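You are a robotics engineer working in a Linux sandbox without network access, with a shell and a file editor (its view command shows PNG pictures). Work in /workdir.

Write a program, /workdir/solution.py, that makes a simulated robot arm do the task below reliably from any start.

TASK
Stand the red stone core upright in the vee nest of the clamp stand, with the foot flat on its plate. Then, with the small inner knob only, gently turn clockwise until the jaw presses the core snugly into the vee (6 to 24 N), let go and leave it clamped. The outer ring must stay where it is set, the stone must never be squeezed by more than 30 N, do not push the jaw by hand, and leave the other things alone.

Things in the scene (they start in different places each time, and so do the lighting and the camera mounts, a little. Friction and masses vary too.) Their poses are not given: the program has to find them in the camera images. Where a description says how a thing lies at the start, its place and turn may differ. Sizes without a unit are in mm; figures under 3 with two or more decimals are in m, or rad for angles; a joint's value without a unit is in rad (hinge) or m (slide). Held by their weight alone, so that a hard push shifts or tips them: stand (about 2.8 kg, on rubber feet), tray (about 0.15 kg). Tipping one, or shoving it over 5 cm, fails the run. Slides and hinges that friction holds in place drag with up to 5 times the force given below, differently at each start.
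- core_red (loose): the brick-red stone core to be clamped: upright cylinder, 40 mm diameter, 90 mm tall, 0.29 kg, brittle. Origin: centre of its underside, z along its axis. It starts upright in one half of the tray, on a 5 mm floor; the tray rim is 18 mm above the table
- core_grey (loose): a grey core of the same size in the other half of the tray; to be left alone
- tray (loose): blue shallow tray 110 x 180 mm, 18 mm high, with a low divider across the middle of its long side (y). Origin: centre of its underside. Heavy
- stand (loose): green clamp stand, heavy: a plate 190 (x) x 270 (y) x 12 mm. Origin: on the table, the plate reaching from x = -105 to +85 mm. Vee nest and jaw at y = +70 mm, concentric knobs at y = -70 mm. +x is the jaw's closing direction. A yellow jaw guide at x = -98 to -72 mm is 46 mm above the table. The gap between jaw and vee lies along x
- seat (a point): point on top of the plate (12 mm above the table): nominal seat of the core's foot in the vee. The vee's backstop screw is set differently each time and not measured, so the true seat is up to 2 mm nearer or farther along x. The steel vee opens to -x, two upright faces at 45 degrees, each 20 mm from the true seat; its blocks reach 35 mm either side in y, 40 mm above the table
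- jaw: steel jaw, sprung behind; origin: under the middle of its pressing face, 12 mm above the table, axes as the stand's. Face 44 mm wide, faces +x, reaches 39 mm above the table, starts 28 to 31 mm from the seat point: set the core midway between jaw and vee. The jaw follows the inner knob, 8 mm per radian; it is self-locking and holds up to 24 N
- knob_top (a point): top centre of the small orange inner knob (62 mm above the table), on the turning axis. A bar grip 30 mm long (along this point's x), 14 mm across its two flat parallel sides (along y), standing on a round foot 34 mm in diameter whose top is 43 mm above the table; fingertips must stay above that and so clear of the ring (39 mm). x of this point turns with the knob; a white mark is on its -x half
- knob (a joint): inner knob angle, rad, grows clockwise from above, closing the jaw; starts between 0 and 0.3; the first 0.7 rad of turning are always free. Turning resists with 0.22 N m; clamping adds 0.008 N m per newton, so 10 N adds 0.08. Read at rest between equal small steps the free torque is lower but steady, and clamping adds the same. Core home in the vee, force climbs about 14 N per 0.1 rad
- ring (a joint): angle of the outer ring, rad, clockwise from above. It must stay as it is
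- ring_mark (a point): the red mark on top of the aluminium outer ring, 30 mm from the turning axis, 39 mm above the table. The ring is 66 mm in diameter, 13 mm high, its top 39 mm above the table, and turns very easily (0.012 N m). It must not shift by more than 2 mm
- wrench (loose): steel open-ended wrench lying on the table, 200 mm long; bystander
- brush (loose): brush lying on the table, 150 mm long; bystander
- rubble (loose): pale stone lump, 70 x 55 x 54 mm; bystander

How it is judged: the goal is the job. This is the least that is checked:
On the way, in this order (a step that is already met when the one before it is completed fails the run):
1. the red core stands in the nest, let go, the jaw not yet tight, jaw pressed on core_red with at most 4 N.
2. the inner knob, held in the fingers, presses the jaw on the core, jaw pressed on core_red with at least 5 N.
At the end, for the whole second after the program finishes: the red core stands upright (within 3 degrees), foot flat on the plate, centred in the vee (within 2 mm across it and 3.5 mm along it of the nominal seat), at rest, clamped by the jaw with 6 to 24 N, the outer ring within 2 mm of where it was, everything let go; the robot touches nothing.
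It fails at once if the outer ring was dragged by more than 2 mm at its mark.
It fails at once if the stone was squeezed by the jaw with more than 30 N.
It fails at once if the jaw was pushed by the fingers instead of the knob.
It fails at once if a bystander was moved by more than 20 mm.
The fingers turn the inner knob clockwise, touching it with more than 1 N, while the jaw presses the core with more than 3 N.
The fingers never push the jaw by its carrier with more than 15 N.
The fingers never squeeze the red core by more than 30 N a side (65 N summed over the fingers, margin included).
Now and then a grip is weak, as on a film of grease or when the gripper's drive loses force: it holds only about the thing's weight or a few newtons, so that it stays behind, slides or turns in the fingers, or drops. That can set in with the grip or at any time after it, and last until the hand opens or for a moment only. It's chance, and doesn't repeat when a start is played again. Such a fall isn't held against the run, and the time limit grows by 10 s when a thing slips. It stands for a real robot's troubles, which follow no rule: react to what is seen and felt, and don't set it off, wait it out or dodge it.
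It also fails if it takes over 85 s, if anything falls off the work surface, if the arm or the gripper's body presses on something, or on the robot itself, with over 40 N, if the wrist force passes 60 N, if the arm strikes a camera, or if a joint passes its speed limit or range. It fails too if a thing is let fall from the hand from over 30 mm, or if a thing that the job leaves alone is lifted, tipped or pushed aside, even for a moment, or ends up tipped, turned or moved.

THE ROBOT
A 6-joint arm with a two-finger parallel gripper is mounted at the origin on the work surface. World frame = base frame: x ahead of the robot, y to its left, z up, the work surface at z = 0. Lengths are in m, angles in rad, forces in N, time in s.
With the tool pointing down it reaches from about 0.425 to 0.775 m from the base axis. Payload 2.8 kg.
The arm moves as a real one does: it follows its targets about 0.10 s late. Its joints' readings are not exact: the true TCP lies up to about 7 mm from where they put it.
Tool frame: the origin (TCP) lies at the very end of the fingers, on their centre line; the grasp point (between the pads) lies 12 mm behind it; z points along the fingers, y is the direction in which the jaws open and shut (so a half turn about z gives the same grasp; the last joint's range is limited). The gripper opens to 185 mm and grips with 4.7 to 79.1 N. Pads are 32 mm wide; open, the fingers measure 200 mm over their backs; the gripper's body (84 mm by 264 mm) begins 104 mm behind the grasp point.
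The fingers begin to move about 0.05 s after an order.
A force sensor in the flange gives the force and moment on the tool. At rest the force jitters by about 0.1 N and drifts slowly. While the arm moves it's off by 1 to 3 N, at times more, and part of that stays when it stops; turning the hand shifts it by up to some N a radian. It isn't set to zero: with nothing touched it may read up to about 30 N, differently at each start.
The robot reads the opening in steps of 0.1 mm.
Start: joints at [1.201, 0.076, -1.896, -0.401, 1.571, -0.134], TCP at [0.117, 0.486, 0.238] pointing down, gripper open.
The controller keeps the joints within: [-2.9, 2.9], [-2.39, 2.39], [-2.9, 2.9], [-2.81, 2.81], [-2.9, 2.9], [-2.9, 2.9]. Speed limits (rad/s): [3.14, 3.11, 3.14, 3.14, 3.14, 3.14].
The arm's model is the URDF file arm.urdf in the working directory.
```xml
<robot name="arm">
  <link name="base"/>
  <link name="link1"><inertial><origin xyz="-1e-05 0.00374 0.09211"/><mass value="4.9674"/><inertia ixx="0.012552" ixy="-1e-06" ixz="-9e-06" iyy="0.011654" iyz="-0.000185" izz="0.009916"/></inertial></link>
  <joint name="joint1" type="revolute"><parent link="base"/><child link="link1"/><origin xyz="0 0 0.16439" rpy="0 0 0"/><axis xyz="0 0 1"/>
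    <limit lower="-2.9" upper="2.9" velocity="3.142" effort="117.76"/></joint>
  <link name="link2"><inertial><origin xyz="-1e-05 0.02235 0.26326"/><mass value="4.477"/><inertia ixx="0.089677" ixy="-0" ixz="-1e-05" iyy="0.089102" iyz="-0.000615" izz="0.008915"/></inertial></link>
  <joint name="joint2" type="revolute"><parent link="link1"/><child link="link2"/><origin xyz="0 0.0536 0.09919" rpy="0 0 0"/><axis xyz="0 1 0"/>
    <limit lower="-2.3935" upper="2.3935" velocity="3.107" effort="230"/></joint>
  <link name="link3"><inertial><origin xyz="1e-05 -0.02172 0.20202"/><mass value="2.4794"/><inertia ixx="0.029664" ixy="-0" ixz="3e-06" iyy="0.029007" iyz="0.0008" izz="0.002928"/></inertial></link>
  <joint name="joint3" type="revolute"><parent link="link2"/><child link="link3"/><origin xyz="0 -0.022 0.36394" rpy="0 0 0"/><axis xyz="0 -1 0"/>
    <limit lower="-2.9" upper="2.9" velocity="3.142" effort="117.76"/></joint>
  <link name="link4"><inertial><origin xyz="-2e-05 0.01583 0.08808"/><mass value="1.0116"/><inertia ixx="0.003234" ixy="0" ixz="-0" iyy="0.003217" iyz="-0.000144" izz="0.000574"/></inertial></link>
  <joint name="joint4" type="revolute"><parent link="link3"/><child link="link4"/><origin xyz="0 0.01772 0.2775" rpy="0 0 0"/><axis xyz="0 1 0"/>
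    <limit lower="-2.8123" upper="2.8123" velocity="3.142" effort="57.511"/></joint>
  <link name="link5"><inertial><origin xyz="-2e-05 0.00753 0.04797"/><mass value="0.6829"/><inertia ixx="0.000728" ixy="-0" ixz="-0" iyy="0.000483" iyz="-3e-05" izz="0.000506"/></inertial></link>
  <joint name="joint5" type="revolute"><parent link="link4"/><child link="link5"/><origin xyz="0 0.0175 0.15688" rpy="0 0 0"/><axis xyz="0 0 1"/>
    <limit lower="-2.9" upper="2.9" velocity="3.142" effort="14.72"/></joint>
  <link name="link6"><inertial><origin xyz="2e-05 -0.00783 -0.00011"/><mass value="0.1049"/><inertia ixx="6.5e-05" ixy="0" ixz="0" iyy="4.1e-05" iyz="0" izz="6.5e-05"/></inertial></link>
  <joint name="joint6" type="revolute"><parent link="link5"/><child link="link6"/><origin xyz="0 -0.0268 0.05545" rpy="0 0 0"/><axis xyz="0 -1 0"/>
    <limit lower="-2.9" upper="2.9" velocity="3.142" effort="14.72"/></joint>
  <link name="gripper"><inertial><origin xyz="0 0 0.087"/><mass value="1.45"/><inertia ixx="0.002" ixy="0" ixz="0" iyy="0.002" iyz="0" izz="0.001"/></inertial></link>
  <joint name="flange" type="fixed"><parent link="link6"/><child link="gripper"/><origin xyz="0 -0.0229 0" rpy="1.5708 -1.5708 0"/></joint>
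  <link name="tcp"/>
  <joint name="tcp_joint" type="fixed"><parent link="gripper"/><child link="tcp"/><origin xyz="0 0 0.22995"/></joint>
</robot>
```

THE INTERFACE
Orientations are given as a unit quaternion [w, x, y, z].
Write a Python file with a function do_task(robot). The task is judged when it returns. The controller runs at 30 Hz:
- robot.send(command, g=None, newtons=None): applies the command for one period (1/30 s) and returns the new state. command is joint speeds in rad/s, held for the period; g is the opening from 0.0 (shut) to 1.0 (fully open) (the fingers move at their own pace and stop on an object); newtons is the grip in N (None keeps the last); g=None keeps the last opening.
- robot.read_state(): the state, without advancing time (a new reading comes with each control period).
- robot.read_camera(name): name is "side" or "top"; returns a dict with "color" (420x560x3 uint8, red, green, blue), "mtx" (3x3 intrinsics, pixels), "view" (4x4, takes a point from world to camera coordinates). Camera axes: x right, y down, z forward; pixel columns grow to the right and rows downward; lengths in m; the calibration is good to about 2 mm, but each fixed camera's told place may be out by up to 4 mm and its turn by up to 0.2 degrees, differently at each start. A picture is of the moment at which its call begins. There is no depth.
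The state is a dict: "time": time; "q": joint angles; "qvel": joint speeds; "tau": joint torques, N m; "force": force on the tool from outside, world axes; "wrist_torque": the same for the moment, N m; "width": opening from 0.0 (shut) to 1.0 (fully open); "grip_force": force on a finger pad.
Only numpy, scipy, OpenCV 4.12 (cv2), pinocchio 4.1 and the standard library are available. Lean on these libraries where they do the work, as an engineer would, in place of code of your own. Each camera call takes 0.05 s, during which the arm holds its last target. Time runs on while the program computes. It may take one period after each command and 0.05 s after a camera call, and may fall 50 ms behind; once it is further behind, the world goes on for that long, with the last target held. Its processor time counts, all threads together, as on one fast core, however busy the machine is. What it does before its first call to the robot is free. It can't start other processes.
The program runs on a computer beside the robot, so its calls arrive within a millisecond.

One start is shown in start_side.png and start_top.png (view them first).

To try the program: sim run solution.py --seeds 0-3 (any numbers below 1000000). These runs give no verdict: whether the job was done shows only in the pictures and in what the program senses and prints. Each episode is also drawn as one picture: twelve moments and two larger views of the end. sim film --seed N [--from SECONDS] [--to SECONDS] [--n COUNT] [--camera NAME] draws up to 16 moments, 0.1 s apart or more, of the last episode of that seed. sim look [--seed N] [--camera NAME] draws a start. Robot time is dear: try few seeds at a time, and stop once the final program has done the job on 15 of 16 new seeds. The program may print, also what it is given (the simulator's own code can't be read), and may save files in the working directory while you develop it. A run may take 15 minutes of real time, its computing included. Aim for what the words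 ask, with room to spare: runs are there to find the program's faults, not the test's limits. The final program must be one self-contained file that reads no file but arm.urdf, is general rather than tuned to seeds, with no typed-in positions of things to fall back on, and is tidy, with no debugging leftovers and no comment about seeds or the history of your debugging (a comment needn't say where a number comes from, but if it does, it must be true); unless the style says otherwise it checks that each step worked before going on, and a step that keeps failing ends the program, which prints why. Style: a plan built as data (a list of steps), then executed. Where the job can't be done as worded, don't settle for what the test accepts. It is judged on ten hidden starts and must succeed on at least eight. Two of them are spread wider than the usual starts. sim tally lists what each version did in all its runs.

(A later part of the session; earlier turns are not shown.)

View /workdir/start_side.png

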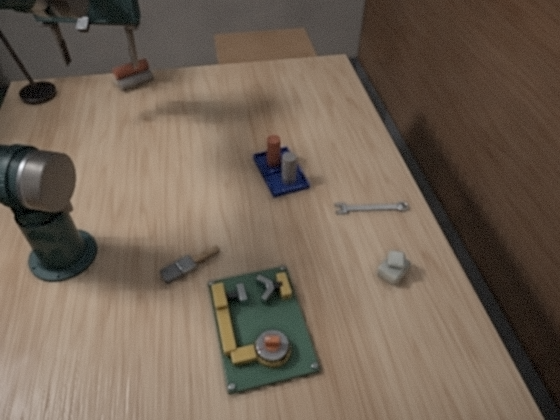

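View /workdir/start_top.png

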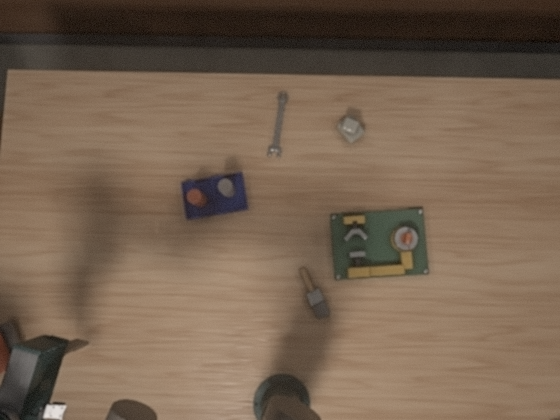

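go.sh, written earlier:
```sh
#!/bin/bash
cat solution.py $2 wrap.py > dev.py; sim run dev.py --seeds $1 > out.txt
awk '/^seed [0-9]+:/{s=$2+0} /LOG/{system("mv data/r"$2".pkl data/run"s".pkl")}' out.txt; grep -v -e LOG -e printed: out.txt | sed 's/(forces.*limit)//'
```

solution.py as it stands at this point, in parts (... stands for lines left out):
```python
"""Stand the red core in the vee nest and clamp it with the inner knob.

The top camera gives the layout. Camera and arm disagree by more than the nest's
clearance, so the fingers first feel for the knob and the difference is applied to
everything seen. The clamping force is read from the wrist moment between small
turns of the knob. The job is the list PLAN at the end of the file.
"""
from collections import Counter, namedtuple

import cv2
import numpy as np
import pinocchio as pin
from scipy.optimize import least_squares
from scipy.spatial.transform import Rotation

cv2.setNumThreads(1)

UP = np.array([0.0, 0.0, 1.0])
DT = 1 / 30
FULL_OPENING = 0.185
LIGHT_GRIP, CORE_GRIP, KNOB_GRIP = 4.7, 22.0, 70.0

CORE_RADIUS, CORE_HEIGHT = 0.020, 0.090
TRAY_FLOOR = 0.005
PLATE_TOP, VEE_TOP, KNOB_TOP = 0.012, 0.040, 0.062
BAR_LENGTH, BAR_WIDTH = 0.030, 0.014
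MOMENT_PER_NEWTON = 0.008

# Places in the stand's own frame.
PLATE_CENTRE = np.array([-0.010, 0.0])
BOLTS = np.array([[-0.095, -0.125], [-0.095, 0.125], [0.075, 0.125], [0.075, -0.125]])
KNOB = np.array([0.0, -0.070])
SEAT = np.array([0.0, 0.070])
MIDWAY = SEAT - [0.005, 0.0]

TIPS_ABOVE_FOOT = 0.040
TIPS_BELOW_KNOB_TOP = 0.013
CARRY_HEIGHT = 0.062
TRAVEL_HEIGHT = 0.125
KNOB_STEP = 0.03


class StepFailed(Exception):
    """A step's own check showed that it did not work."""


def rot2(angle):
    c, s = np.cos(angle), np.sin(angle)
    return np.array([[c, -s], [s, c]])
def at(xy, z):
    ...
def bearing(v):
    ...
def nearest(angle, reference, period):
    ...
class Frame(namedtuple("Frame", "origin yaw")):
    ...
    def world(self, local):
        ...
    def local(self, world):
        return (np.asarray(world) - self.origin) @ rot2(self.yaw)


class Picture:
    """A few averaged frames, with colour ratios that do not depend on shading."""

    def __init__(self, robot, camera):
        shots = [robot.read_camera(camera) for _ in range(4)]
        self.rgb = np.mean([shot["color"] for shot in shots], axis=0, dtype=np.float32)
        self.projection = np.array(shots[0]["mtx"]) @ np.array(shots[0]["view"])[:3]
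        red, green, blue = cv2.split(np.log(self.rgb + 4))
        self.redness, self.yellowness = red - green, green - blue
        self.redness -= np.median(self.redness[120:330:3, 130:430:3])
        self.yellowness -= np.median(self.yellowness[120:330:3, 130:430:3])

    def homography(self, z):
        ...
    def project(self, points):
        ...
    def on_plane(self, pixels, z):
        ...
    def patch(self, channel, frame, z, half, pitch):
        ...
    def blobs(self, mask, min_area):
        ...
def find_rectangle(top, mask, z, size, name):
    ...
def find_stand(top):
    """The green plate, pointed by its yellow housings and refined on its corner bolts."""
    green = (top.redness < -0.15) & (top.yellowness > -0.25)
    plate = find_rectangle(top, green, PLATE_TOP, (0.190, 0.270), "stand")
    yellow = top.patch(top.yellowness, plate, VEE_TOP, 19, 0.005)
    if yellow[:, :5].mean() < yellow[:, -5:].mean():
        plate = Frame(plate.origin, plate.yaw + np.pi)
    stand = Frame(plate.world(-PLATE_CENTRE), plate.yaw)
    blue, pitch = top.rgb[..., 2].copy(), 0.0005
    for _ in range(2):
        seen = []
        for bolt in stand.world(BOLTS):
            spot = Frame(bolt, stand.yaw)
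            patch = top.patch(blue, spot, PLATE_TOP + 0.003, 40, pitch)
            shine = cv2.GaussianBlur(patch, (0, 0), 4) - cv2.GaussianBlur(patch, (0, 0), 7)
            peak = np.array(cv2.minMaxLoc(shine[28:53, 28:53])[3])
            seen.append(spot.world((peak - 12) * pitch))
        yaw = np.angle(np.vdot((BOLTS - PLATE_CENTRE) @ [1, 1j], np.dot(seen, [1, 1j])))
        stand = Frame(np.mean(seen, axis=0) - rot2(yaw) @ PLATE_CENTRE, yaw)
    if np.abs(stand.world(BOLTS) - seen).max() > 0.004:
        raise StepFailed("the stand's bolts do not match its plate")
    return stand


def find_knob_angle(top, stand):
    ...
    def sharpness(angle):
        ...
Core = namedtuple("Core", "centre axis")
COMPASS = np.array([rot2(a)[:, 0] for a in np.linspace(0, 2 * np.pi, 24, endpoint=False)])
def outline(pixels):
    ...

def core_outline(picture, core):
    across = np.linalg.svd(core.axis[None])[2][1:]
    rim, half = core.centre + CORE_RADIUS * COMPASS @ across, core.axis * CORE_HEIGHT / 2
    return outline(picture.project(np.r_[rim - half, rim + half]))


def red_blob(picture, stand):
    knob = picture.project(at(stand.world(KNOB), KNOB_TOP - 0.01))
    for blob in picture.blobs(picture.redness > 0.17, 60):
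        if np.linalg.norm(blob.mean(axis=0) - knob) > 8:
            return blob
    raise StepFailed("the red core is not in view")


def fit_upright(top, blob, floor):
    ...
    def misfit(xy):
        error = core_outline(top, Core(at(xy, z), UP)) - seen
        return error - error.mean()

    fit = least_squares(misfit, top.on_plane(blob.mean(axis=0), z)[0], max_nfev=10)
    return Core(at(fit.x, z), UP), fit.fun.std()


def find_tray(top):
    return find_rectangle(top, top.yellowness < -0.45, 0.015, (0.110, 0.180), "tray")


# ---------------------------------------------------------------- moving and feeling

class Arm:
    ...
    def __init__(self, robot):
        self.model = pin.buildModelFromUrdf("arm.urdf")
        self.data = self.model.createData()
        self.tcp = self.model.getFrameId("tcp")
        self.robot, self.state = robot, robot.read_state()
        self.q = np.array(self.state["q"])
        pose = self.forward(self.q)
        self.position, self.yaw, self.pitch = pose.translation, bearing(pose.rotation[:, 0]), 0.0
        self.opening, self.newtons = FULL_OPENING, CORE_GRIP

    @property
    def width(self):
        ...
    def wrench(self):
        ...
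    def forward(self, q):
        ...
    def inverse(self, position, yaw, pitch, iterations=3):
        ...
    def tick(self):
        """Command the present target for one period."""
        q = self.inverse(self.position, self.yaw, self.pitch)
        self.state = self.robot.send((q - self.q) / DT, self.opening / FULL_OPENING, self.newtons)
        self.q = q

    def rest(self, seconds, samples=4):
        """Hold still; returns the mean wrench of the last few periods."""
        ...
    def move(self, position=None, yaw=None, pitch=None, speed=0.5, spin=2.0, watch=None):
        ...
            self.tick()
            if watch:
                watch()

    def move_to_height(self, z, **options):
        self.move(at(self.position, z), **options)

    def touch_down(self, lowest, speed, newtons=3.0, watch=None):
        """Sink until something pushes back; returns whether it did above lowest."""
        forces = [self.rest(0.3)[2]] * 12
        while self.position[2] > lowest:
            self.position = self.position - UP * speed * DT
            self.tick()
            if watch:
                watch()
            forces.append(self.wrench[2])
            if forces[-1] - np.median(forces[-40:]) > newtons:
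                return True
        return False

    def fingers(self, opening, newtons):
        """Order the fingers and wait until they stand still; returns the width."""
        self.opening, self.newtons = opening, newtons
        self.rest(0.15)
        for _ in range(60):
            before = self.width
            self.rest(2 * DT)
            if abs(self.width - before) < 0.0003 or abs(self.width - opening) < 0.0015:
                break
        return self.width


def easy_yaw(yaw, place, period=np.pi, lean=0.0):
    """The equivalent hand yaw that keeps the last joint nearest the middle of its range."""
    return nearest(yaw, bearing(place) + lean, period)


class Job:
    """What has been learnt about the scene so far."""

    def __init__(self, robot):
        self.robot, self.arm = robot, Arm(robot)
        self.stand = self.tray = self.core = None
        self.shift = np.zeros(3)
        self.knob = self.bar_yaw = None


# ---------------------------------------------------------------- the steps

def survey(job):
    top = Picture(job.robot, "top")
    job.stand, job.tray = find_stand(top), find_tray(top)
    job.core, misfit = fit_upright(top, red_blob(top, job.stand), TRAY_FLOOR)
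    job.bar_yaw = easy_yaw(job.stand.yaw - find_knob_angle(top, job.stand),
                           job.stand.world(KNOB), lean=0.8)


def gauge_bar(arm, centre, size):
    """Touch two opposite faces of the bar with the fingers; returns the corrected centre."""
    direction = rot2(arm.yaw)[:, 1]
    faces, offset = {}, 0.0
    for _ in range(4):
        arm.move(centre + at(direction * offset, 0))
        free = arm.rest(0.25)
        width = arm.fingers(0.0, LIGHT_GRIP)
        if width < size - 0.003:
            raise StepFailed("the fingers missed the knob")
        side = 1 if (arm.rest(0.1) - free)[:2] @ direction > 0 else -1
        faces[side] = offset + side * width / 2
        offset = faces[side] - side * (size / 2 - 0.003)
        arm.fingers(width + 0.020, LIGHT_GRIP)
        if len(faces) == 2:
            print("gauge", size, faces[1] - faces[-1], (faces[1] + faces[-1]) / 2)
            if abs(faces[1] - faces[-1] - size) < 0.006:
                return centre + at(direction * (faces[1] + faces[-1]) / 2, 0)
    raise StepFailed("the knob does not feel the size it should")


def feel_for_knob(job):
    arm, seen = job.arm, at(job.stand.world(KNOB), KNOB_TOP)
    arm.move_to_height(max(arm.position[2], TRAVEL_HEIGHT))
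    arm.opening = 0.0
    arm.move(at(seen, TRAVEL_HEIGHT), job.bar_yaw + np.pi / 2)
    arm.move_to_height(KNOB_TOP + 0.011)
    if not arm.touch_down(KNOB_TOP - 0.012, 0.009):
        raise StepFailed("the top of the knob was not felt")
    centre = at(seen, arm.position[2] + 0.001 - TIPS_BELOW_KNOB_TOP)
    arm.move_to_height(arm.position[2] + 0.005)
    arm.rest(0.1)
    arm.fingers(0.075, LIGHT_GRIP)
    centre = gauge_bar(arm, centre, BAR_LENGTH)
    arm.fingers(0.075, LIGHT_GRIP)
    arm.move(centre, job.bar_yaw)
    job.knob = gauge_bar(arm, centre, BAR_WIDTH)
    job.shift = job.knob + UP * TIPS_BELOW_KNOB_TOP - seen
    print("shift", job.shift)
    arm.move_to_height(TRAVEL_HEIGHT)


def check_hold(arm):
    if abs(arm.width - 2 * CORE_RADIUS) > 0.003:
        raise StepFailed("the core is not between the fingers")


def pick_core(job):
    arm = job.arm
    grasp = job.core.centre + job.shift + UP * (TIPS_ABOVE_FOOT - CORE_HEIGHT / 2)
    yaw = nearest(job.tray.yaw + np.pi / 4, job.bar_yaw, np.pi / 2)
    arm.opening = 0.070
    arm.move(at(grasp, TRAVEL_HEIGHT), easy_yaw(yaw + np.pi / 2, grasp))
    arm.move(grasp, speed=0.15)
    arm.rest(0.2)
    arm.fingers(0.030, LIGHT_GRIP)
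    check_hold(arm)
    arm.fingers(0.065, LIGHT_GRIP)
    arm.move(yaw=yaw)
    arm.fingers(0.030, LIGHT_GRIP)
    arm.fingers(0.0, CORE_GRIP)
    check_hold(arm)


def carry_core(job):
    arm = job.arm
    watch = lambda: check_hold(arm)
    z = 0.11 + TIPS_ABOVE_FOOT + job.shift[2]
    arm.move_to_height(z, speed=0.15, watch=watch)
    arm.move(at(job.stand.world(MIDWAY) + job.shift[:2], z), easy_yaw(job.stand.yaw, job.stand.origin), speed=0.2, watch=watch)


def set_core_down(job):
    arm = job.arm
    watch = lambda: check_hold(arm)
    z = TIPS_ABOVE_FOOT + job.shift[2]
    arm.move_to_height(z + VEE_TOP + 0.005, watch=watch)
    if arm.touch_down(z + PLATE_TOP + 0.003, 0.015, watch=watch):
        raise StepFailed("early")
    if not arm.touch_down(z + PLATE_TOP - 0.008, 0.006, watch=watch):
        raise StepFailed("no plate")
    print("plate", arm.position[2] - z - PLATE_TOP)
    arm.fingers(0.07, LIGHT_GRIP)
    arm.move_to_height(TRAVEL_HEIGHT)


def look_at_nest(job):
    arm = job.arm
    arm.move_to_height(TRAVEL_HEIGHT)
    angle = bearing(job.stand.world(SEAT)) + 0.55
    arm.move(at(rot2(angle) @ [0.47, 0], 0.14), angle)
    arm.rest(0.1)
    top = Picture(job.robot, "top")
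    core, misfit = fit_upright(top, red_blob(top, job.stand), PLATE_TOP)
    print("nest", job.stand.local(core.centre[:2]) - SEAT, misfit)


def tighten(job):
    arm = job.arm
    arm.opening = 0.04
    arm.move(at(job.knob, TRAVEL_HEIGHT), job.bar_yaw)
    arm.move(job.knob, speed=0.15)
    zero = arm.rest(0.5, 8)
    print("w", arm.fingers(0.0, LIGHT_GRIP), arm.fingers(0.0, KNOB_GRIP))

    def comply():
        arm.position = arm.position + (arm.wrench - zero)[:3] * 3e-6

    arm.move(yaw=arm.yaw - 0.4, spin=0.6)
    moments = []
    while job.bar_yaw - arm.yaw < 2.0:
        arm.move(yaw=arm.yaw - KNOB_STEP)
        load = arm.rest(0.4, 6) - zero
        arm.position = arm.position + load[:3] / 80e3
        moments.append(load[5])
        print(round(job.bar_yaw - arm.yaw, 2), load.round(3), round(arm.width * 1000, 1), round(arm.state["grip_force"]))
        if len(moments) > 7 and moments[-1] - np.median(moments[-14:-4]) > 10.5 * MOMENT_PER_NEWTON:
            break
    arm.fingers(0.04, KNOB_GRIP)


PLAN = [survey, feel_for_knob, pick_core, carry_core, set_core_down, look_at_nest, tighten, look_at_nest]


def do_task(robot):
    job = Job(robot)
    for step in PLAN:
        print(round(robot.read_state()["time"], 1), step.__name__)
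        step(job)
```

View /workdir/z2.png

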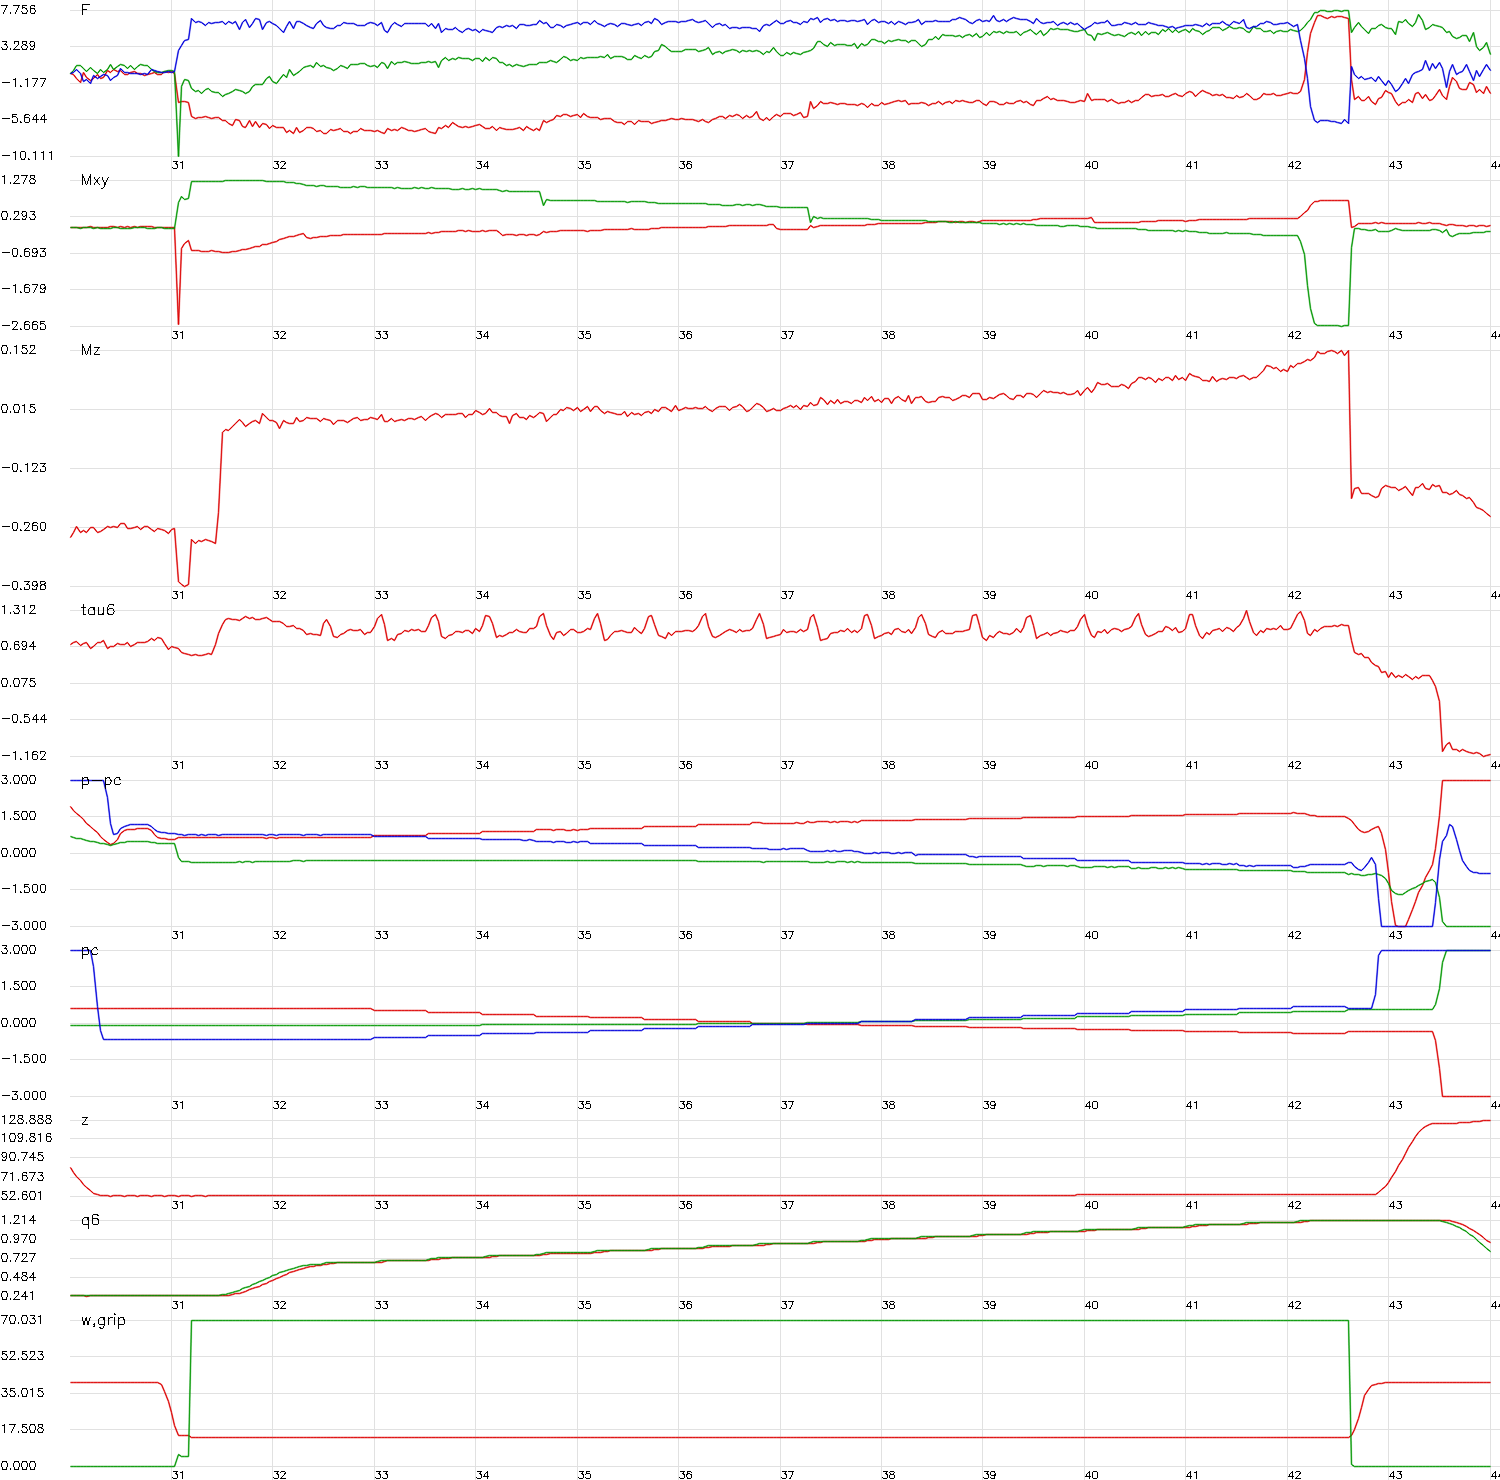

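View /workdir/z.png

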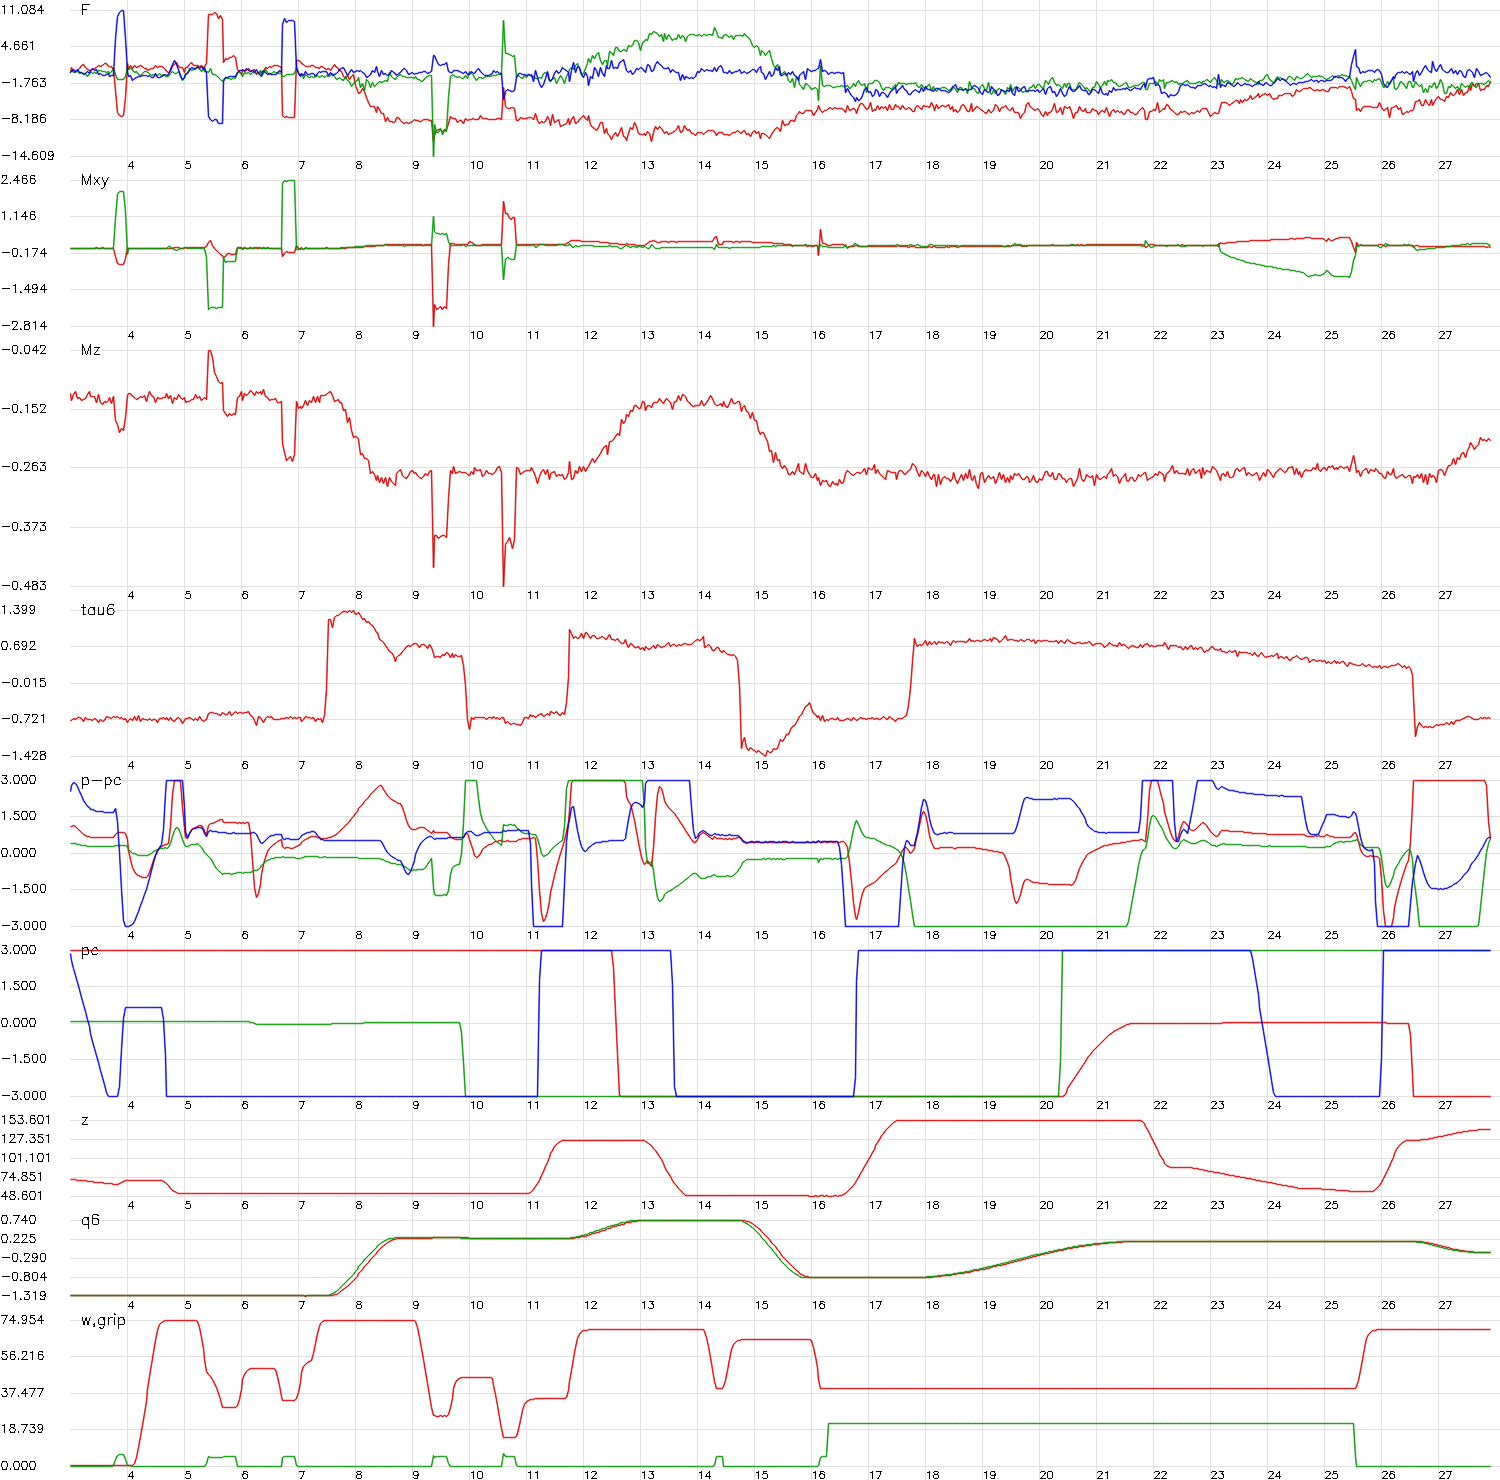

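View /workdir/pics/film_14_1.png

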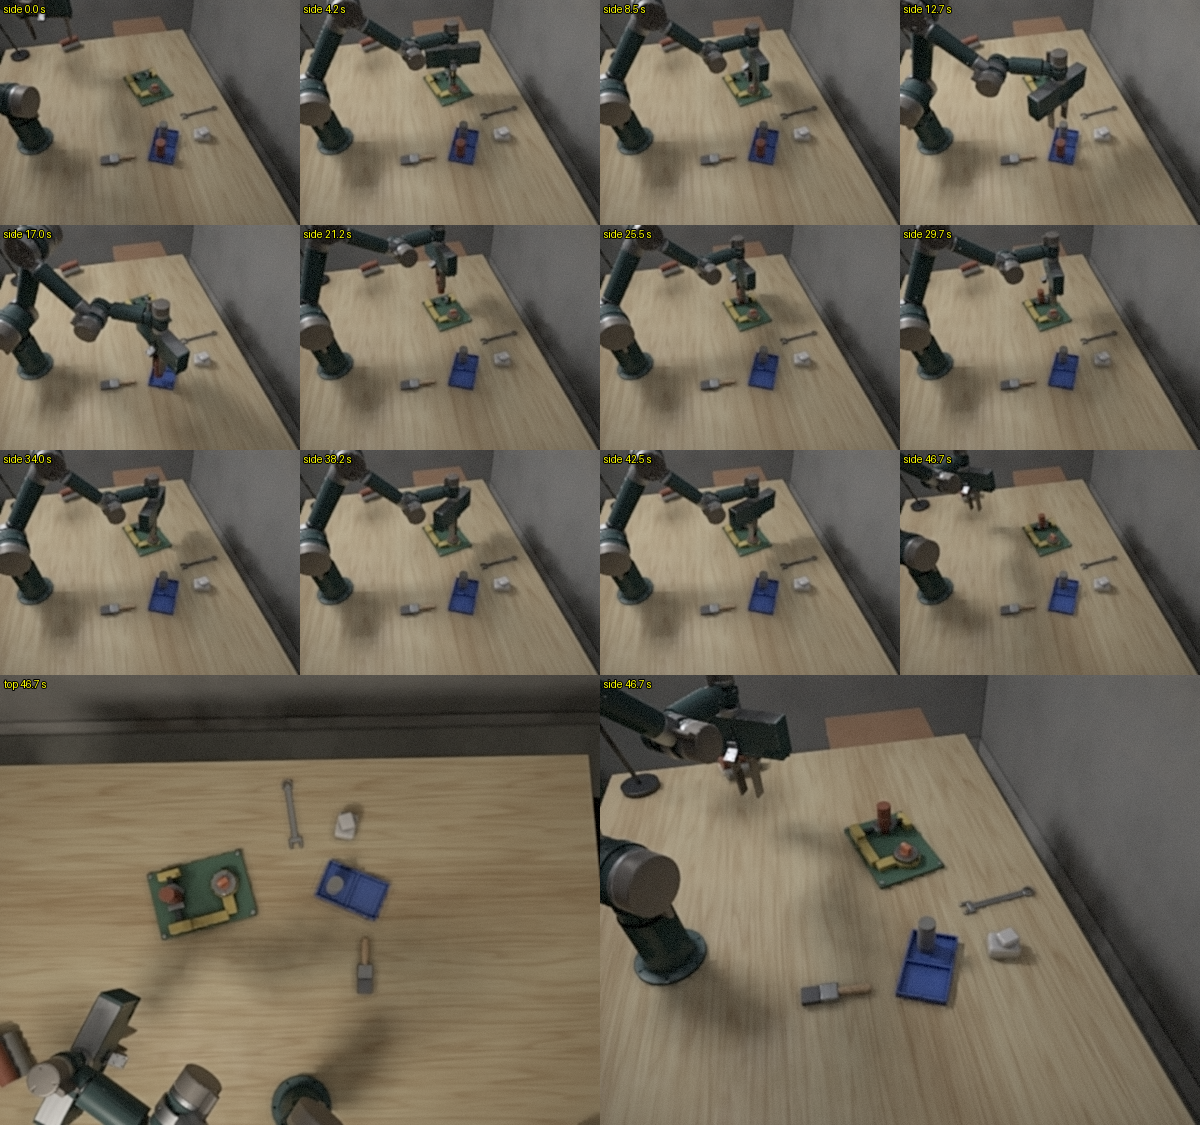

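```bash
cd /workdir; python3 - <<'E'
s=open('solution.py').read()
a=s.index('TIPS_ABOVE_FOOT = ');b=s.index('class StepFailed')
s=s[:a].rstrip('\n')+'''
SPARE_SPOT = np.array([0.040, 0.0])

# Heights above the table.
GRASP_HEIGHT = 0.052    # fingertips on a standing core: clear of the vee and the jaw guide
CARRY_HEIGHT = 0.065    # foot of the carried core
TRAVEL_HEIGHT = 0.125   # empty fingertips: clear of everything
TIPS_BELOW_KNOB_TOP = 0.012

FREE_TURN, KNOB_STEP, MAX_TURN = 0.4, 0.025, 2.0
CLAMP_RISE = 12.0       # N on top of the little that it takes to slide the core
ATTEMPTS = 4


'''+s[b:]
a=s.index('def red_blob');b=s.index('def find_tray')
s=s[:a]+'''def core_mask(picture, stand):
    """Red pixels, without those of the orange knob."""
    mask = (picture.redness > 0.17).astype(np.uint8)
    knob = [at(xy, z) for xy in stand.world(KNOB + 0.026 * COMPASS) for z in (VEE_TOP, KNOB_TOP)]
    return cv2.fillConvexPoly(mask, cv2.convexHull(np.int32(picture.project(knob).round())), 0)


def core_blob(picture, stand):
    blobs = picture.blobs(core_mask(picture, stand), 60)
    if not blobs:
        raise StepFailed("the red core is not in view")
    return blobs[0]


def fit_upright(top, blob, floor):
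    """The core standing at height floor whose outline best fits the blob."""
    z, seen = floor + CORE_HEIGHT / 2, outline(blob)

    def misfit(xy):
        error = core_outline(top, Core(at(xy, z), UP)) - seen
        return error - error.mean()

    fit = least_squares(misfit, top.on_plane(blob.mean(axis=0), z)[0], max_nfev=10)
    return Core(at(fit.x, z), UP)


def crown_offset(side, blob, core):
    """Pixels by which the upper end of the blob is off that of the standing core."""
    upper = COMPASS[:, 1] < -0.2
    error = outline(blob) - core_outline(side, core)
    return np.linalg.lstsq(COMPASS[upper], error[upper], rcond=None)[0]


'''+s[b:]
s=s.replace('''    def __init__(self, robot, camera):''','''    def __init__(self, robot, camera, offset=(0.0, 0.0)):''').replace('''["view"])[:3]
''','''["view"])[:3]
        self.projection[:2] += np.outer(offset, self.projection[2])
''')
s=s.replace('''def easy_yaw(''','''def easy_yaw(''').replace('''        return self.width


def easy''','''        return self.width

    def close_until_touch(self, narrowest):
        """Creep the fingers shut and let go at the first touch, before it can shove anything.

        Returns the touching pad's signed distance from the TCP, or None.
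        """
        free = self.rest(0.3)
        while self.opening > narrowest:
            self.opening -= 0.024 * DT
            self.tick()
            moment = (self.wrench - free)[3:5] @ rot2(self.yaw)[:, 0]
            if abs(moment) > 0.25:
                self.opening = self.width + 0.014
                return np.sign(moment) * self.width / 2
        return None


def easy''')
s=s[:s.index('class Job:')]+'''class Job:
    """What has been learnt about the scene so far."""

    def __init__(self, robot):
        self.robot, self.arm = robot, Arm(robot)
        self.stand = self.tray = self.core = self.grey = None   # as the top camera sees them
        self.side_offset = None     # pixels that bring the side camera in line with the top one
        self.shift = np.zeros(3)    # from a place as seen to the arm's target for it
        self.bar_yaw = None         # hand yaw that matches the knob's bar at the start
        self.turned = 0.0           # clockwise turn of the knob since then
        self.moment_zero = None     # the empty hand's moment about z, by turn
        self.moments = []           # the knob's resistance after each small turn

    @property
    def knob_grasp(self):
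        return at(self.stand.world(KNOB), KNOB_TOP - TIPS_BELOW_KNOB_TOP) + self.shift

    @property
    def tall_things(self):
        return np.array([self.grey, self.stand.world(KNOB)])

    def holding_at(self, xy, foot):
        """The TCP target that puts the foot of the held core at this place and height."""
        return at(xy, foot + GRASP_HEIGHT - self.core.centre[2] + CORE_HEIGHT / 2) + self.shift

    def floor_under(self, xy):
        if np.all(np.abs(self.stand.local(xy) - PLATE_CENTRE) < PLATE_SIZE / 2):
            return PLATE_TOP
        return TRAY_FLOOR if np.all(np.abs(self.tray.local(xy)) < TRAY_SIZE / 2) else 0.0


# ---------------------------------------------------------------- finding things

def survey(job):
    top, side = Picture(job.robot, "top"), Picture(job.robot, "side")
    job.stand, job.tray = find_stand(top), find_tray(top)
    job.core = fit_upright(top, core_blob(top, job.stand), TRAY_FLOOR)
    if job.floor_under(job.core.centre[:2]) != TRAY_FLOOR:
        raise StepFailed("the red core is not in the tray")
    half = np.sign(job.tray.local(job.core.centre[:2])[1])
    job.grey = job.tray.world([0.0, -half * TRAY_SIZE[1] / 4])
    job.side_offset = crown_offset(side, core_blob(side, job.stand), job.core)
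    job.bar_yaw = easy_yaw(job.stand.yaw - find_knob_angle(top, job.stand),
                           job.stand.world(KNOB), lean=0.5)


def stand_aside(job, *places):
    """Move the empty hand to where it hides neither the nest nor these places."""
    arm = job.arm
    arm.move_to_height(max(arm.position[2], TRAVEL_HEIGHT))
    angle = max(map(bearing, (job.stand.world(SEAT), *places))) + 0.6
    arm.move(at(rot2(angle) @ [0.47, 0.0], TRAVEL_HEIGHT + 0.02), angle - np.pi / 2)
    arm.rest(0.1)


def look_again(job):
    """Find the stand and the core afresh; the core has to be standing."""
    top, side = Picture(job.robot, "top"), Picture(job.robot, "side", job.side_offset)
    stand = find_stand(top)
    print("stand moved", np.abs(stand.world(BOLTS) - job.stand.world(BOLTS)).max())#D
    if np.abs(stand.world(BOLTS) - job.stand.world(BOLTS)).max() > 0.0015:
        job.bar_yaw += nearest(stand.yaw - job.stand.yaw, 0.0, 2 * np.pi)
        job.stand = stand
    blob = core_blob(top, job.stand)
    floor = job.floor_under(fit_upright(top, blob, TRAY_FLOOR).centre[:2])
    job.core = fit_upright(top, blob, floor)
    print("core", job.stand.local(job.core.centre[:2]) - SEAT, "crown", crown_offset(side, core_blob(side, job.stand), job.core), job.side_offset)#D
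    if np.linalg.norm(crown_offset(side, core_blob(side, job.stand), job.core)) > 3.5:
        raise StepFailed("the core is not standing flat on its foot")


def gauge_bar(arm, centre, size):
    """Touch two opposite faces of the bar with the fingers; returns the corrected centre."""
    direction = at(rot2(arm.yaw)[:, 1], 0.0)
    faces, offset = {}, 0.0
    for _ in range(3):
        arm.move(centre + direction * offset)
        touch = arm.close_until_touch(size - 0.008)
        if touch is None:
            raise StepFailed("the fingers missed the knob")
        side = np.sign(touch)
        faces[side] = offset + touch
        arm.rest(0.15)
        if len(faces) == 2:
            print("gauge", size, faces[1] - faces[-1], (faces[1] + faces[-1]) / 2)#D
        if len(faces) == 2 and -0.003 < faces[1] - faces[-1] - size < 0.008:
            return centre + direction * (faces[1] + faces[-1]) / 2
        offset = faces[side] - side * (size / 2 - 0.003)
    raise StepFailed("the knob does not feel the size it should")


def feel_for_knob(job):
    """Touch the knob's top, ends and sides to learn how camera and arm disagree."""
    arm, seen = job.arm, at(job.stand.world(KNOB), KNOB_TOP)
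    arm.opening = 0.0
    arm.move(at(seen, TRAVEL_HEIGHT), job.bar_yaw - np.pi / 2)
    arm.move_to_height(KNOB_TOP + 0.011)
    if not arm.touch_down(KNOB_TOP - 0.012, 0.009):
        raise StepFailed("the top of the knob was not felt")
    centre = at(seen, arm.position[2] - TIPS_BELOW_KNOB_TOP)
    arm.move_to_height(arm.position[2] + 0.004)
    for yaw, size in ((job.bar_yaw - np.pi / 2, BAR_LENGTH), (job.bar_yaw, BAR_WIDTH)):
        arm.fingers(0.070, LIGHT_GRIP)
        arm.move(centre, yaw)
        arm.opening = size + 0.032
        centre = gauge_bar(arm, centre, size)
    job.shift = centre + UP * TIPS_BELOW_KNOB_TOP - seen
    print("shift", job.shift)#D
    let_go(job)


def let_go(job):
    arm = job.arm
    arm.fingers(0.070, arm.newtons)
    arm.move_to_height(max(arm.position[2], TRAVEL_HEIGHT))


# ---------------------------------------------------------------- moving the core

def holds_core(arm):
    return abs(arm.width - 2 * CORE_RADIUS) < 0.003


def check_hold(arm):
    if not holds_core(arm):
        raise StepFailed("the core is not between the fingers")


def bump_guard(arm):
    """A watch for moves that are meant to touch nothing."""
    recent = deque([arm.wrench], maxlen=8)

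    def watch():
        change = arm.wrench - recent[0]
        recent.append(arm.wrench)
        if change[2] > 10.0 or np.linalg.norm(change[3:5]) > 0.8:
            arm.recoil()
            raise StepFailed("the hand bumped into something")
    return watch


def pick_core(job):
    """Centre the core with a light pinch, then grip it a quarter turn further round."""
    arm, place = job.arm, job.core.centre[:2]
    grasp = at(place, GRASP_HEIGHT) + job.shift
    neighbour = min(job.tall_things - place, key=np.linalg.norm)
    # Both grips keep the fingers off the neighbour; the second leaves the side camera its view.
    yaw = nearest(bearing(neighbour) + np.pi / 4, -np.pi / 2, np.pi / 2)
    arm.opening = 0.070
    arm.move(at(grasp, TRAVEL_HEIGHT), yaw + np.pi / 2)
    arm.move(grasp, speed=0.1, watch=bump_guard(arm))
    arm.rest(0.2)
    arm.fingers(0.034, LIGHT_GRIP)
    check_hold(arm)
    arm.fingers(0.060, LIGHT_GRIP)
    arm.move(yaw=yaw)
    arm.fingers(0.034, LIGHT_GRIP)
    arm.fingers(0.0, CORE_GRIP)
    check_hold(arm)


def lift_core(job):
    """Lift, and see from the side that the foot has come up with the hand."""
    arm, place = job.arm, job.core.centre[:2]
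    arm.move(job.holding_at(place, CARRY_HEIGHT), speed=0.12, watch=lambda: check_hold(arm))
    arm.rest(0.2)
    side = Picture(job.robot, "side", job.side_offset)
    sags = np.linspace(0.0, CARRY_HEIGHT, 5)
    rows = [side.project([at(xy, CARRY_HEIGHT - sag) for xy in place + CORE_RADIUS * COMPASS])[:, 1].max()
            for sag in sags]
    sag = np.interp(core_blob(side, job.stand)[:, 1].max(), rows, sags)
    print("sag", sag, core_blob(side, job.stand)[:, 1].max() - rows[0])#D
    check_hold(arm)
    if sag > 0.010 or arm.state["grip_force"] < CORE_GRIP / 2:
        raise StepFailed("the core is slipping in the fingers")


def route(start, goal, obstacles):
    """The shortest path of up to three legs that does not pass over either obstacle."""
    def cost(corners):
        path = np.array([start, *corners, goal])
        points = np.linspace(path[:-1], path[1:], 25).reshape(-1, 1, 2)
        gaps = np.linalg.norm(points - obstacles, axis=2).min(axis=0)
        return np.linalg.norm(np.diff(path, axis=0), axis=1).sum() + 100 * np.maximum(0.072 - gaps, 0).sum()

    first, second = ([p for p in obstacle + 0.09 * COMPASS[::2] if 0.40 < np.linalg.norm(p) < 0.75]
                     for obstacle in obstacles)
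    options = [(), *zip(first + second), *product(first, second)]
    return [*min(options, key=cost), goal]


def carry_core(job):
    arm, bumped = job.arm, bump_guard(job.arm)

    def watch():
        check_hold(arm)
        bumped()

    corners = route(job.core.centre[:2], job.stand.world(MIDWAY), job.tall_things)
    yaws = np.linspace(arm.yaw, easy_yaw(job.stand.yaw, corners[-1]), len(corners) + 1)[1:]
    for corner, yaw in zip(corners, yaws):
        arm.move(job.holding_at(corner, CARRY_HEIGHT), yaw, speed=0.25, watch=watch)


def seat_core(job):
    """Lower the core between jaw and vee until the plate carries it, and let go."""
    arm, place = job.arm, job.stand.world(MIDWAY)
    on_plate = job.holding_at(place, PLATE_TOP)[2]
    arm.move(job.holding_at(place, VEE_TOP + 0.005), speed=0.05, watch=bump_guard(arm))
    landed = arm.touch_down(on_plate + 0.003, 0.016) or arm.touch_down(on_plate - 0.006, 0.006)
    print("plate", landed, arm.position[2] - on_plate)#D
    check_hold(arm)
    if not landed:
        raise StepFailed("the plate was not felt under the core")
    if arm.position[2] - on_plate > VEE_TOP - PLATE_TOP - 0.006:
        arm.move_to_height(arm.position[2] + VEE_TOP, speed=0.12)
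        arm.move(at(job.stand.world(SPARE_SPOT) + job.shift[:2], arm.position[2]), speed=0.12)
        raise StepFailed("the core did not go into the nest")
    let_go(job)


def put_down(job):
    """Stand the core on whatever is below, if it is still in the fingers, and let go."""
    arm = job.arm
    if holds_core(arm):
        arm.touch_down(job.holding_at(arm.position, -0.005)[2], 0.02, only_while=holds_core)
    let_go(job)


def find_core_again(job):
    stand_aside(job, job.core.centre, job.arm.position)
    look_again(job)


def check_in_nest(job, expected, along):
    stand_aside(job)
    look_again(job)
    error = job.stand.local(job.core.centre[:2]) - expected
    if np.any(np.abs(error) > [along, 0.003]):
        raise StepFailed(f"the core is seen {np.round(error * 1000, 1)} mm off its place")


def check_placed(job):
    check_in_nest(job, MIDWAY, 0.009)


def check_clamped(job):
    check_in_nest(job, SEAT, 0.005)


# ---------------------------------------------------------------- turning the knob

def zero_moment(job):
    """The sensor's zero wanders as the hand turns: record it over the turn, empty-handed."""
    arm, samples = job.arm, []
    arm.move(at(job.knob_grasp, TRAVEL_HEIGHT), job.bar_yaw - MAX_TURN)
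    arm.rest(0.2)
    arm.move(yaw=job.bar_yaw, spin=1.6, watch=lambda: samples.append((arm.state["q"][5], arm.wrench[5])))
    angles, moments = np.transpose(samples)
    job.moment_zero = np.polynomial.Polynomial.fit(angles - arm.q[5], moments, 3)


def check_knob_grip(job):
    """Note how far the knob has come; fingers prised apart mean that it lags the hand."""
    arm = job.arm
    lag = max(arm.width - BAR_WIDTH, 0.0) / BAR_LENGTH
    job.turned = job.bar_yaw - arm.yaw - lag
    if lag > 0.015 or arm.state["grip_force"] < KNOB_GRIP / 2:
        raise StepFailed("the knob slipped in the fingers")


def grip_knob(job):
    arm = job.arm
    arm.opening = 0.040
    arm.move(at(job.knob_grasp, arm.position[2]), job.bar_yaw - job.turned)
    arm.move(job.knob_grasp, speed=0.12, watch=bump_guard(arm))
    arm.rest(0.3)
    arm.fingers(BAR_WIDTH - 0.004, LIGHT_GRIP)
    if abs(arm.fingers(0.0, KNOB_GRIP) - BAR_WIDTH) > 0.001 or arm.state["grip_force"] < KNOB_GRIP / 2:
        raise StepFailed("the fingers are not firmly on the flats of the bar")


def turn_knob_to(job, turn):
    """Turn, come to rest and return the moment with which the knob resists."""
    job.arm.move(yaw=job.bar_yaw - turn, spin=0.6)
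    moment = job.arm.rest(0.3, samples=5)[5] - job.moment_zero(turn)
    check_knob_grip(job)
    return moment


def tighten(job):
    """Turn in equal small steps until the moment has risen by that of the wanted force."""
    while job.turned < FREE_TURN - KNOB_STEP:
        turn_knob_to(job, min(job.turned + FREE_TURN / 2, FREE_TURN))
    while job.turned < MAX_TURN:
        job.moments.append(turn_knob_to(job, job.turned + KNOB_STEP))
        free = np.median(job.moments[-18:-6] or job.moments[:3])
        force = (job.moments[-1] - free) / MOMENT_PER_NEWTON
        if force > CLAMP_RISE:
            print("free", free, job.turned, ((np.array(job.moments) - free) / MOMENT_PER_NEWTON).round(1))#D
            print(f"The jaw presses with about {force:.0f} N.")
            return
    raise StepFailed("the jaw met no resistance")


def release_knob(job):
    if job.arm.fingers(0.040, KNOB_GRIP) < 0.035:
        raise StepFailed("the fingers did not open")
    print("zero err N", (job.arm.rest(0.3, 8)[5] - job.moment_zero(job.turned)) / MOMENT_PER_NEWTON)#D


# ---------------------------------------------------------------- the plan

# When an action fails its recovery is run, and the plan goes on from resume (or the same action).
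Step = namedtuple("Step", "action recovery resume", defaults=((), None))
REGRASP = dict(recovery=(put_down, find_core_again), resume=pick_core)

PLAN = [
    Step(survey),
    Step(feel_for_knob, recovery=(let_go, stand_aside), resume=survey),
    Step(pick_core, recovery=(let_go, find_core_again)),
    Step(lift_core, **REGRASP),
    Step(carry_core, **REGRASP),
    Step(seat_core, **REGRASP),
    Step(check_placed, recovery=(find_core_again,), resume=pick_core),
    Step(zero_moment),
    Step(grip_knob, recovery=(release_knob,)),
    Step(tighten, recovery=(release_knob,), resume=grip_knob),
    Step(release_knob),
    Step(check_clamped),
]


def execute(plan, job):
    actions, failures, index = [step.action for step in plan], Counter(), 0
    while index < len(plan):
        step = plan[index]
        try:
            step.action(job)
            index += 1
        except StepFailed as why:
            print(round(job.arm.state["time"], 1), end=" ")#D
            print(f"{step.action.__name__}: {why}")
            failures[index] += 1
            for action in step.recovery:
                action(job)
            if failures[index] == ATTEMPTS:
                raise StepFailed(f"{step.action.__name__} failed {ATTEMPTS} times: {why}") from why
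            index = actions.index(step.resume or step.action)


def do_task(robot):
    try:
        execute(PLAN, Job(robot))
        print("Done: the core is clamped in the vee.")
    except StepFailed as why:
        print(f"Giving up: {why}")
'''
s=s.replace('from collections import Counter, namedtuple','from collections import Counter, deque, namedtuple\nfrom itertools import product')
s=s.replace('TRAY_FLOOR = 0.005','TRAY_SIZE, TRAY_FLOOR = np.array([0.110, 0.180]), 0.005\nPLATE_SIZE = np.array([0.190, 0.270])').replace('(0.190, 0.270), "stand"','PLATE_SIZE, "stand"').replace('(0.110, 0.180), "tray"','TRAY_SIZE, "tray"')
s=s.replace('DT = 1 / 30','DT, ARM_LAG = 1 / 30, 0.1')
a=s.index('    def touch_down');b=s.index('    def fingers')
s=s[:a]+'''    def recoil(self):
        """Run the last few targets backwards, to get off something that was hit."""
        for self.position, self.yaw, self.pitch in list(self.trail)[::-1]:
            self.tick()

    def touch_down(self, lowest, speed, only_while=lambda arm: True):
        """Sink until something pushes back; returns whether it did above lowest."""
        forces = [self.rest(0.3)[2]] * 12
        while self.position[2] > lowest and only_while(self):
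            self.position = self.position - UP * speed * DT
            self.tick()
            forces.append(self.wrench[2])
            if forces[-1] - np.median(forces[-40:]) > 3.5:
                self.position = self.position + UP * speed * ARM_LAG
                self.tick()
                return True
        return False

'''+s[b:]
s=s.replace('''FULL_OPENING, CORE_GRIP
''','''FULL_OPENING, CORE_GRIP
        self.trail = deque(maxlen=8)
''').replace('''        self.q = q

''','''        self.q = q
        self.trail.append((self.position, self.yaw, self.pitch))

''')
open('solution.py','w').write(s)
E
./go.sh 1-4
```

```text
seed 1: ran (53.24 s, 0.07 s of it while the program computed)
  peaks : {'wrist_N': 13.55, 'joint_speed': 0.61}
    gauge 0.03 0.02953881785675588 0.009225065012460723
    gauge 0.014 0.01274084407844837 -0.006826538628237079
    shift [ 0.009  -0.0071  0.0035]
    sag 0.0 -2.7078361207219928
    plate True 0.00020000000000011675
    stand moved 0.0005376989082095385
    core [-0.0033 -0.002 ] crown [-0.7432  0.4165] [2.3645 3.109 ]
    free 0.2480507990393398 1.0000000000000004 [ 0.1 -1.3 -0.5 -0.6 -0.5 -0.7  0.2  0.5 -1.   0.3 -0.3 -1.9 -0.1  0.8 -0.4  0.  -0.   3.7  2.9  2.8  6.   9.  11.8 16.6]
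    The jaw presses with about 17 N.
    zero err N 1.1830500972995899
    50.9 check_clamped: the stand is not in view
    stand moved 0.000410478115868973
    core [ 0.0019 -0.0021] crown [-1.0442  0.5809] [2.3645 3.109 ]
    Done: the core is clamped in the vee.
seed 2: ran (62.06 s, 0.09 s of it while the program computed)
  peaks : {'wrist_N': 14.82, 'joint_speed': 0.7}
    gauge 0.03 0.029938725755769856 -0.0018267688807021391
    gauge 0.014 0.01428334597464514 -0.005998157980279553
    shift [-0.0019 -0.006   0.0035]
    sag 0.0 -7.469721630504097
    plate True 1.1102230246251565e-16
    stand moved 0.0006327391100050539
    core [-0.0061 -0.0021] crown [-0.2602  3.1191] [-0.4225  6.7019]
    free 0.24654754947608576 1.5499999999999985 [-3.4 -1.2 -1.8 -2.1 -1.9 -1.6 -2.2 -1.4 -0.4 -0.1 -1.6 -1.1 -0.8 -1.4 -0.4 -0.2 -0.8 -0.7  0.1 -0.5 -1.2 -1.2  0.5  0.3 -0.8  0.3  0.8 -1.2  0.7 -0.   0.
     -0.4  0.9 -0.5 -1.3 -0.7 -0.   0.5  1.7  2.1  1.1  2.5  5.8  8.1 10.2 13.7]
    The jaw presses with about 14 N.
    zero err N 0.5642724677197876
    stand moved 0.000917213629318625
    core [-0.0009 -0.0035] crown [-0.0077  2.5354] [-0.4225  6.7019]
    58.6 check_clamped: the core is seen [-0.9 -3.5] mm off its place
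    stand moved 0.0008458684522401616
    core [-0.0008 -0.0035] crown [-0.1691  1.8169] [-0.4225  6.7019]
    59.1 check_clamped: the core is seen [-0.8 -3.5] mm off its place
    stand moved 0.000924940276334385
    core [-0.0009 -0.0034] crown [-0.4843  2.2436] [-0.4225  6.7019]
    59.7 check_clamped: the core is seen [-0.9 -3.4] mm off its place
    stand moved 0.0008578532588813248
    core [-0.0003 -0.0035] crown [-0.7716  2.2696] [-0.4225  6.7019]
    60.3 check_clamped: the core is seen [-0.3 -3.5] mm off its place
    Giving up: check_clamped failed 4 times: the core is seen [-0.3 -3.5] mm off its place
seed 3: ran (31.83 s, 0.07 s of it while the program computed)
  peaks : {'wrist_N': 13.34, 'joint_speed': 0.61}
    gauge 0.03 0.030338633654783835 0.002426630729223101
    gauge 0.014 0.01594010727056019 0.0004280122440134381
    shift [ 0.0025 -0.0002  0.0035]
    sag 0.0 -11.818639964698576
    plate True 0.00020000000000011675
    28.4 check_placed: the stand is not in view
    stand moved 0.000298258227979048
    core [-0.0074 -0.0036] crown [ 1.2495 -6.4045] [-1.2121  9.6102]
    Giving up: the core is not standing flat on its foot
seed 4: ran (31.69 s, 0.06 s of it while the program computed)
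  peaks : {'wrist_N': 13.9, 'joint_speed': 0.61}
    gauge 0.03 0.02988159605591072 0.008596638314010188
    gauge 0.014 0.01428334597464514 -0.0007993552930978453
    shift [ 0.008  -0.0033  0.0035]
    sag 0.0 -1.5688160808789746
    plate True 0.0004000000000001086
    28.2 check_placed: the stand is not in view
    Giving up: the stand is not in view
seed 1 drawn, picture: /workdir/pics/film_18_1.png
seed 2 drawn, picture: /workdir/pics/film_18_2.png
seed 3 drawn, picture: /workdir/pics/film_18_3.png
seed 4 drawn, picture: /workdir/pics/film_18_4.png
4 run
```

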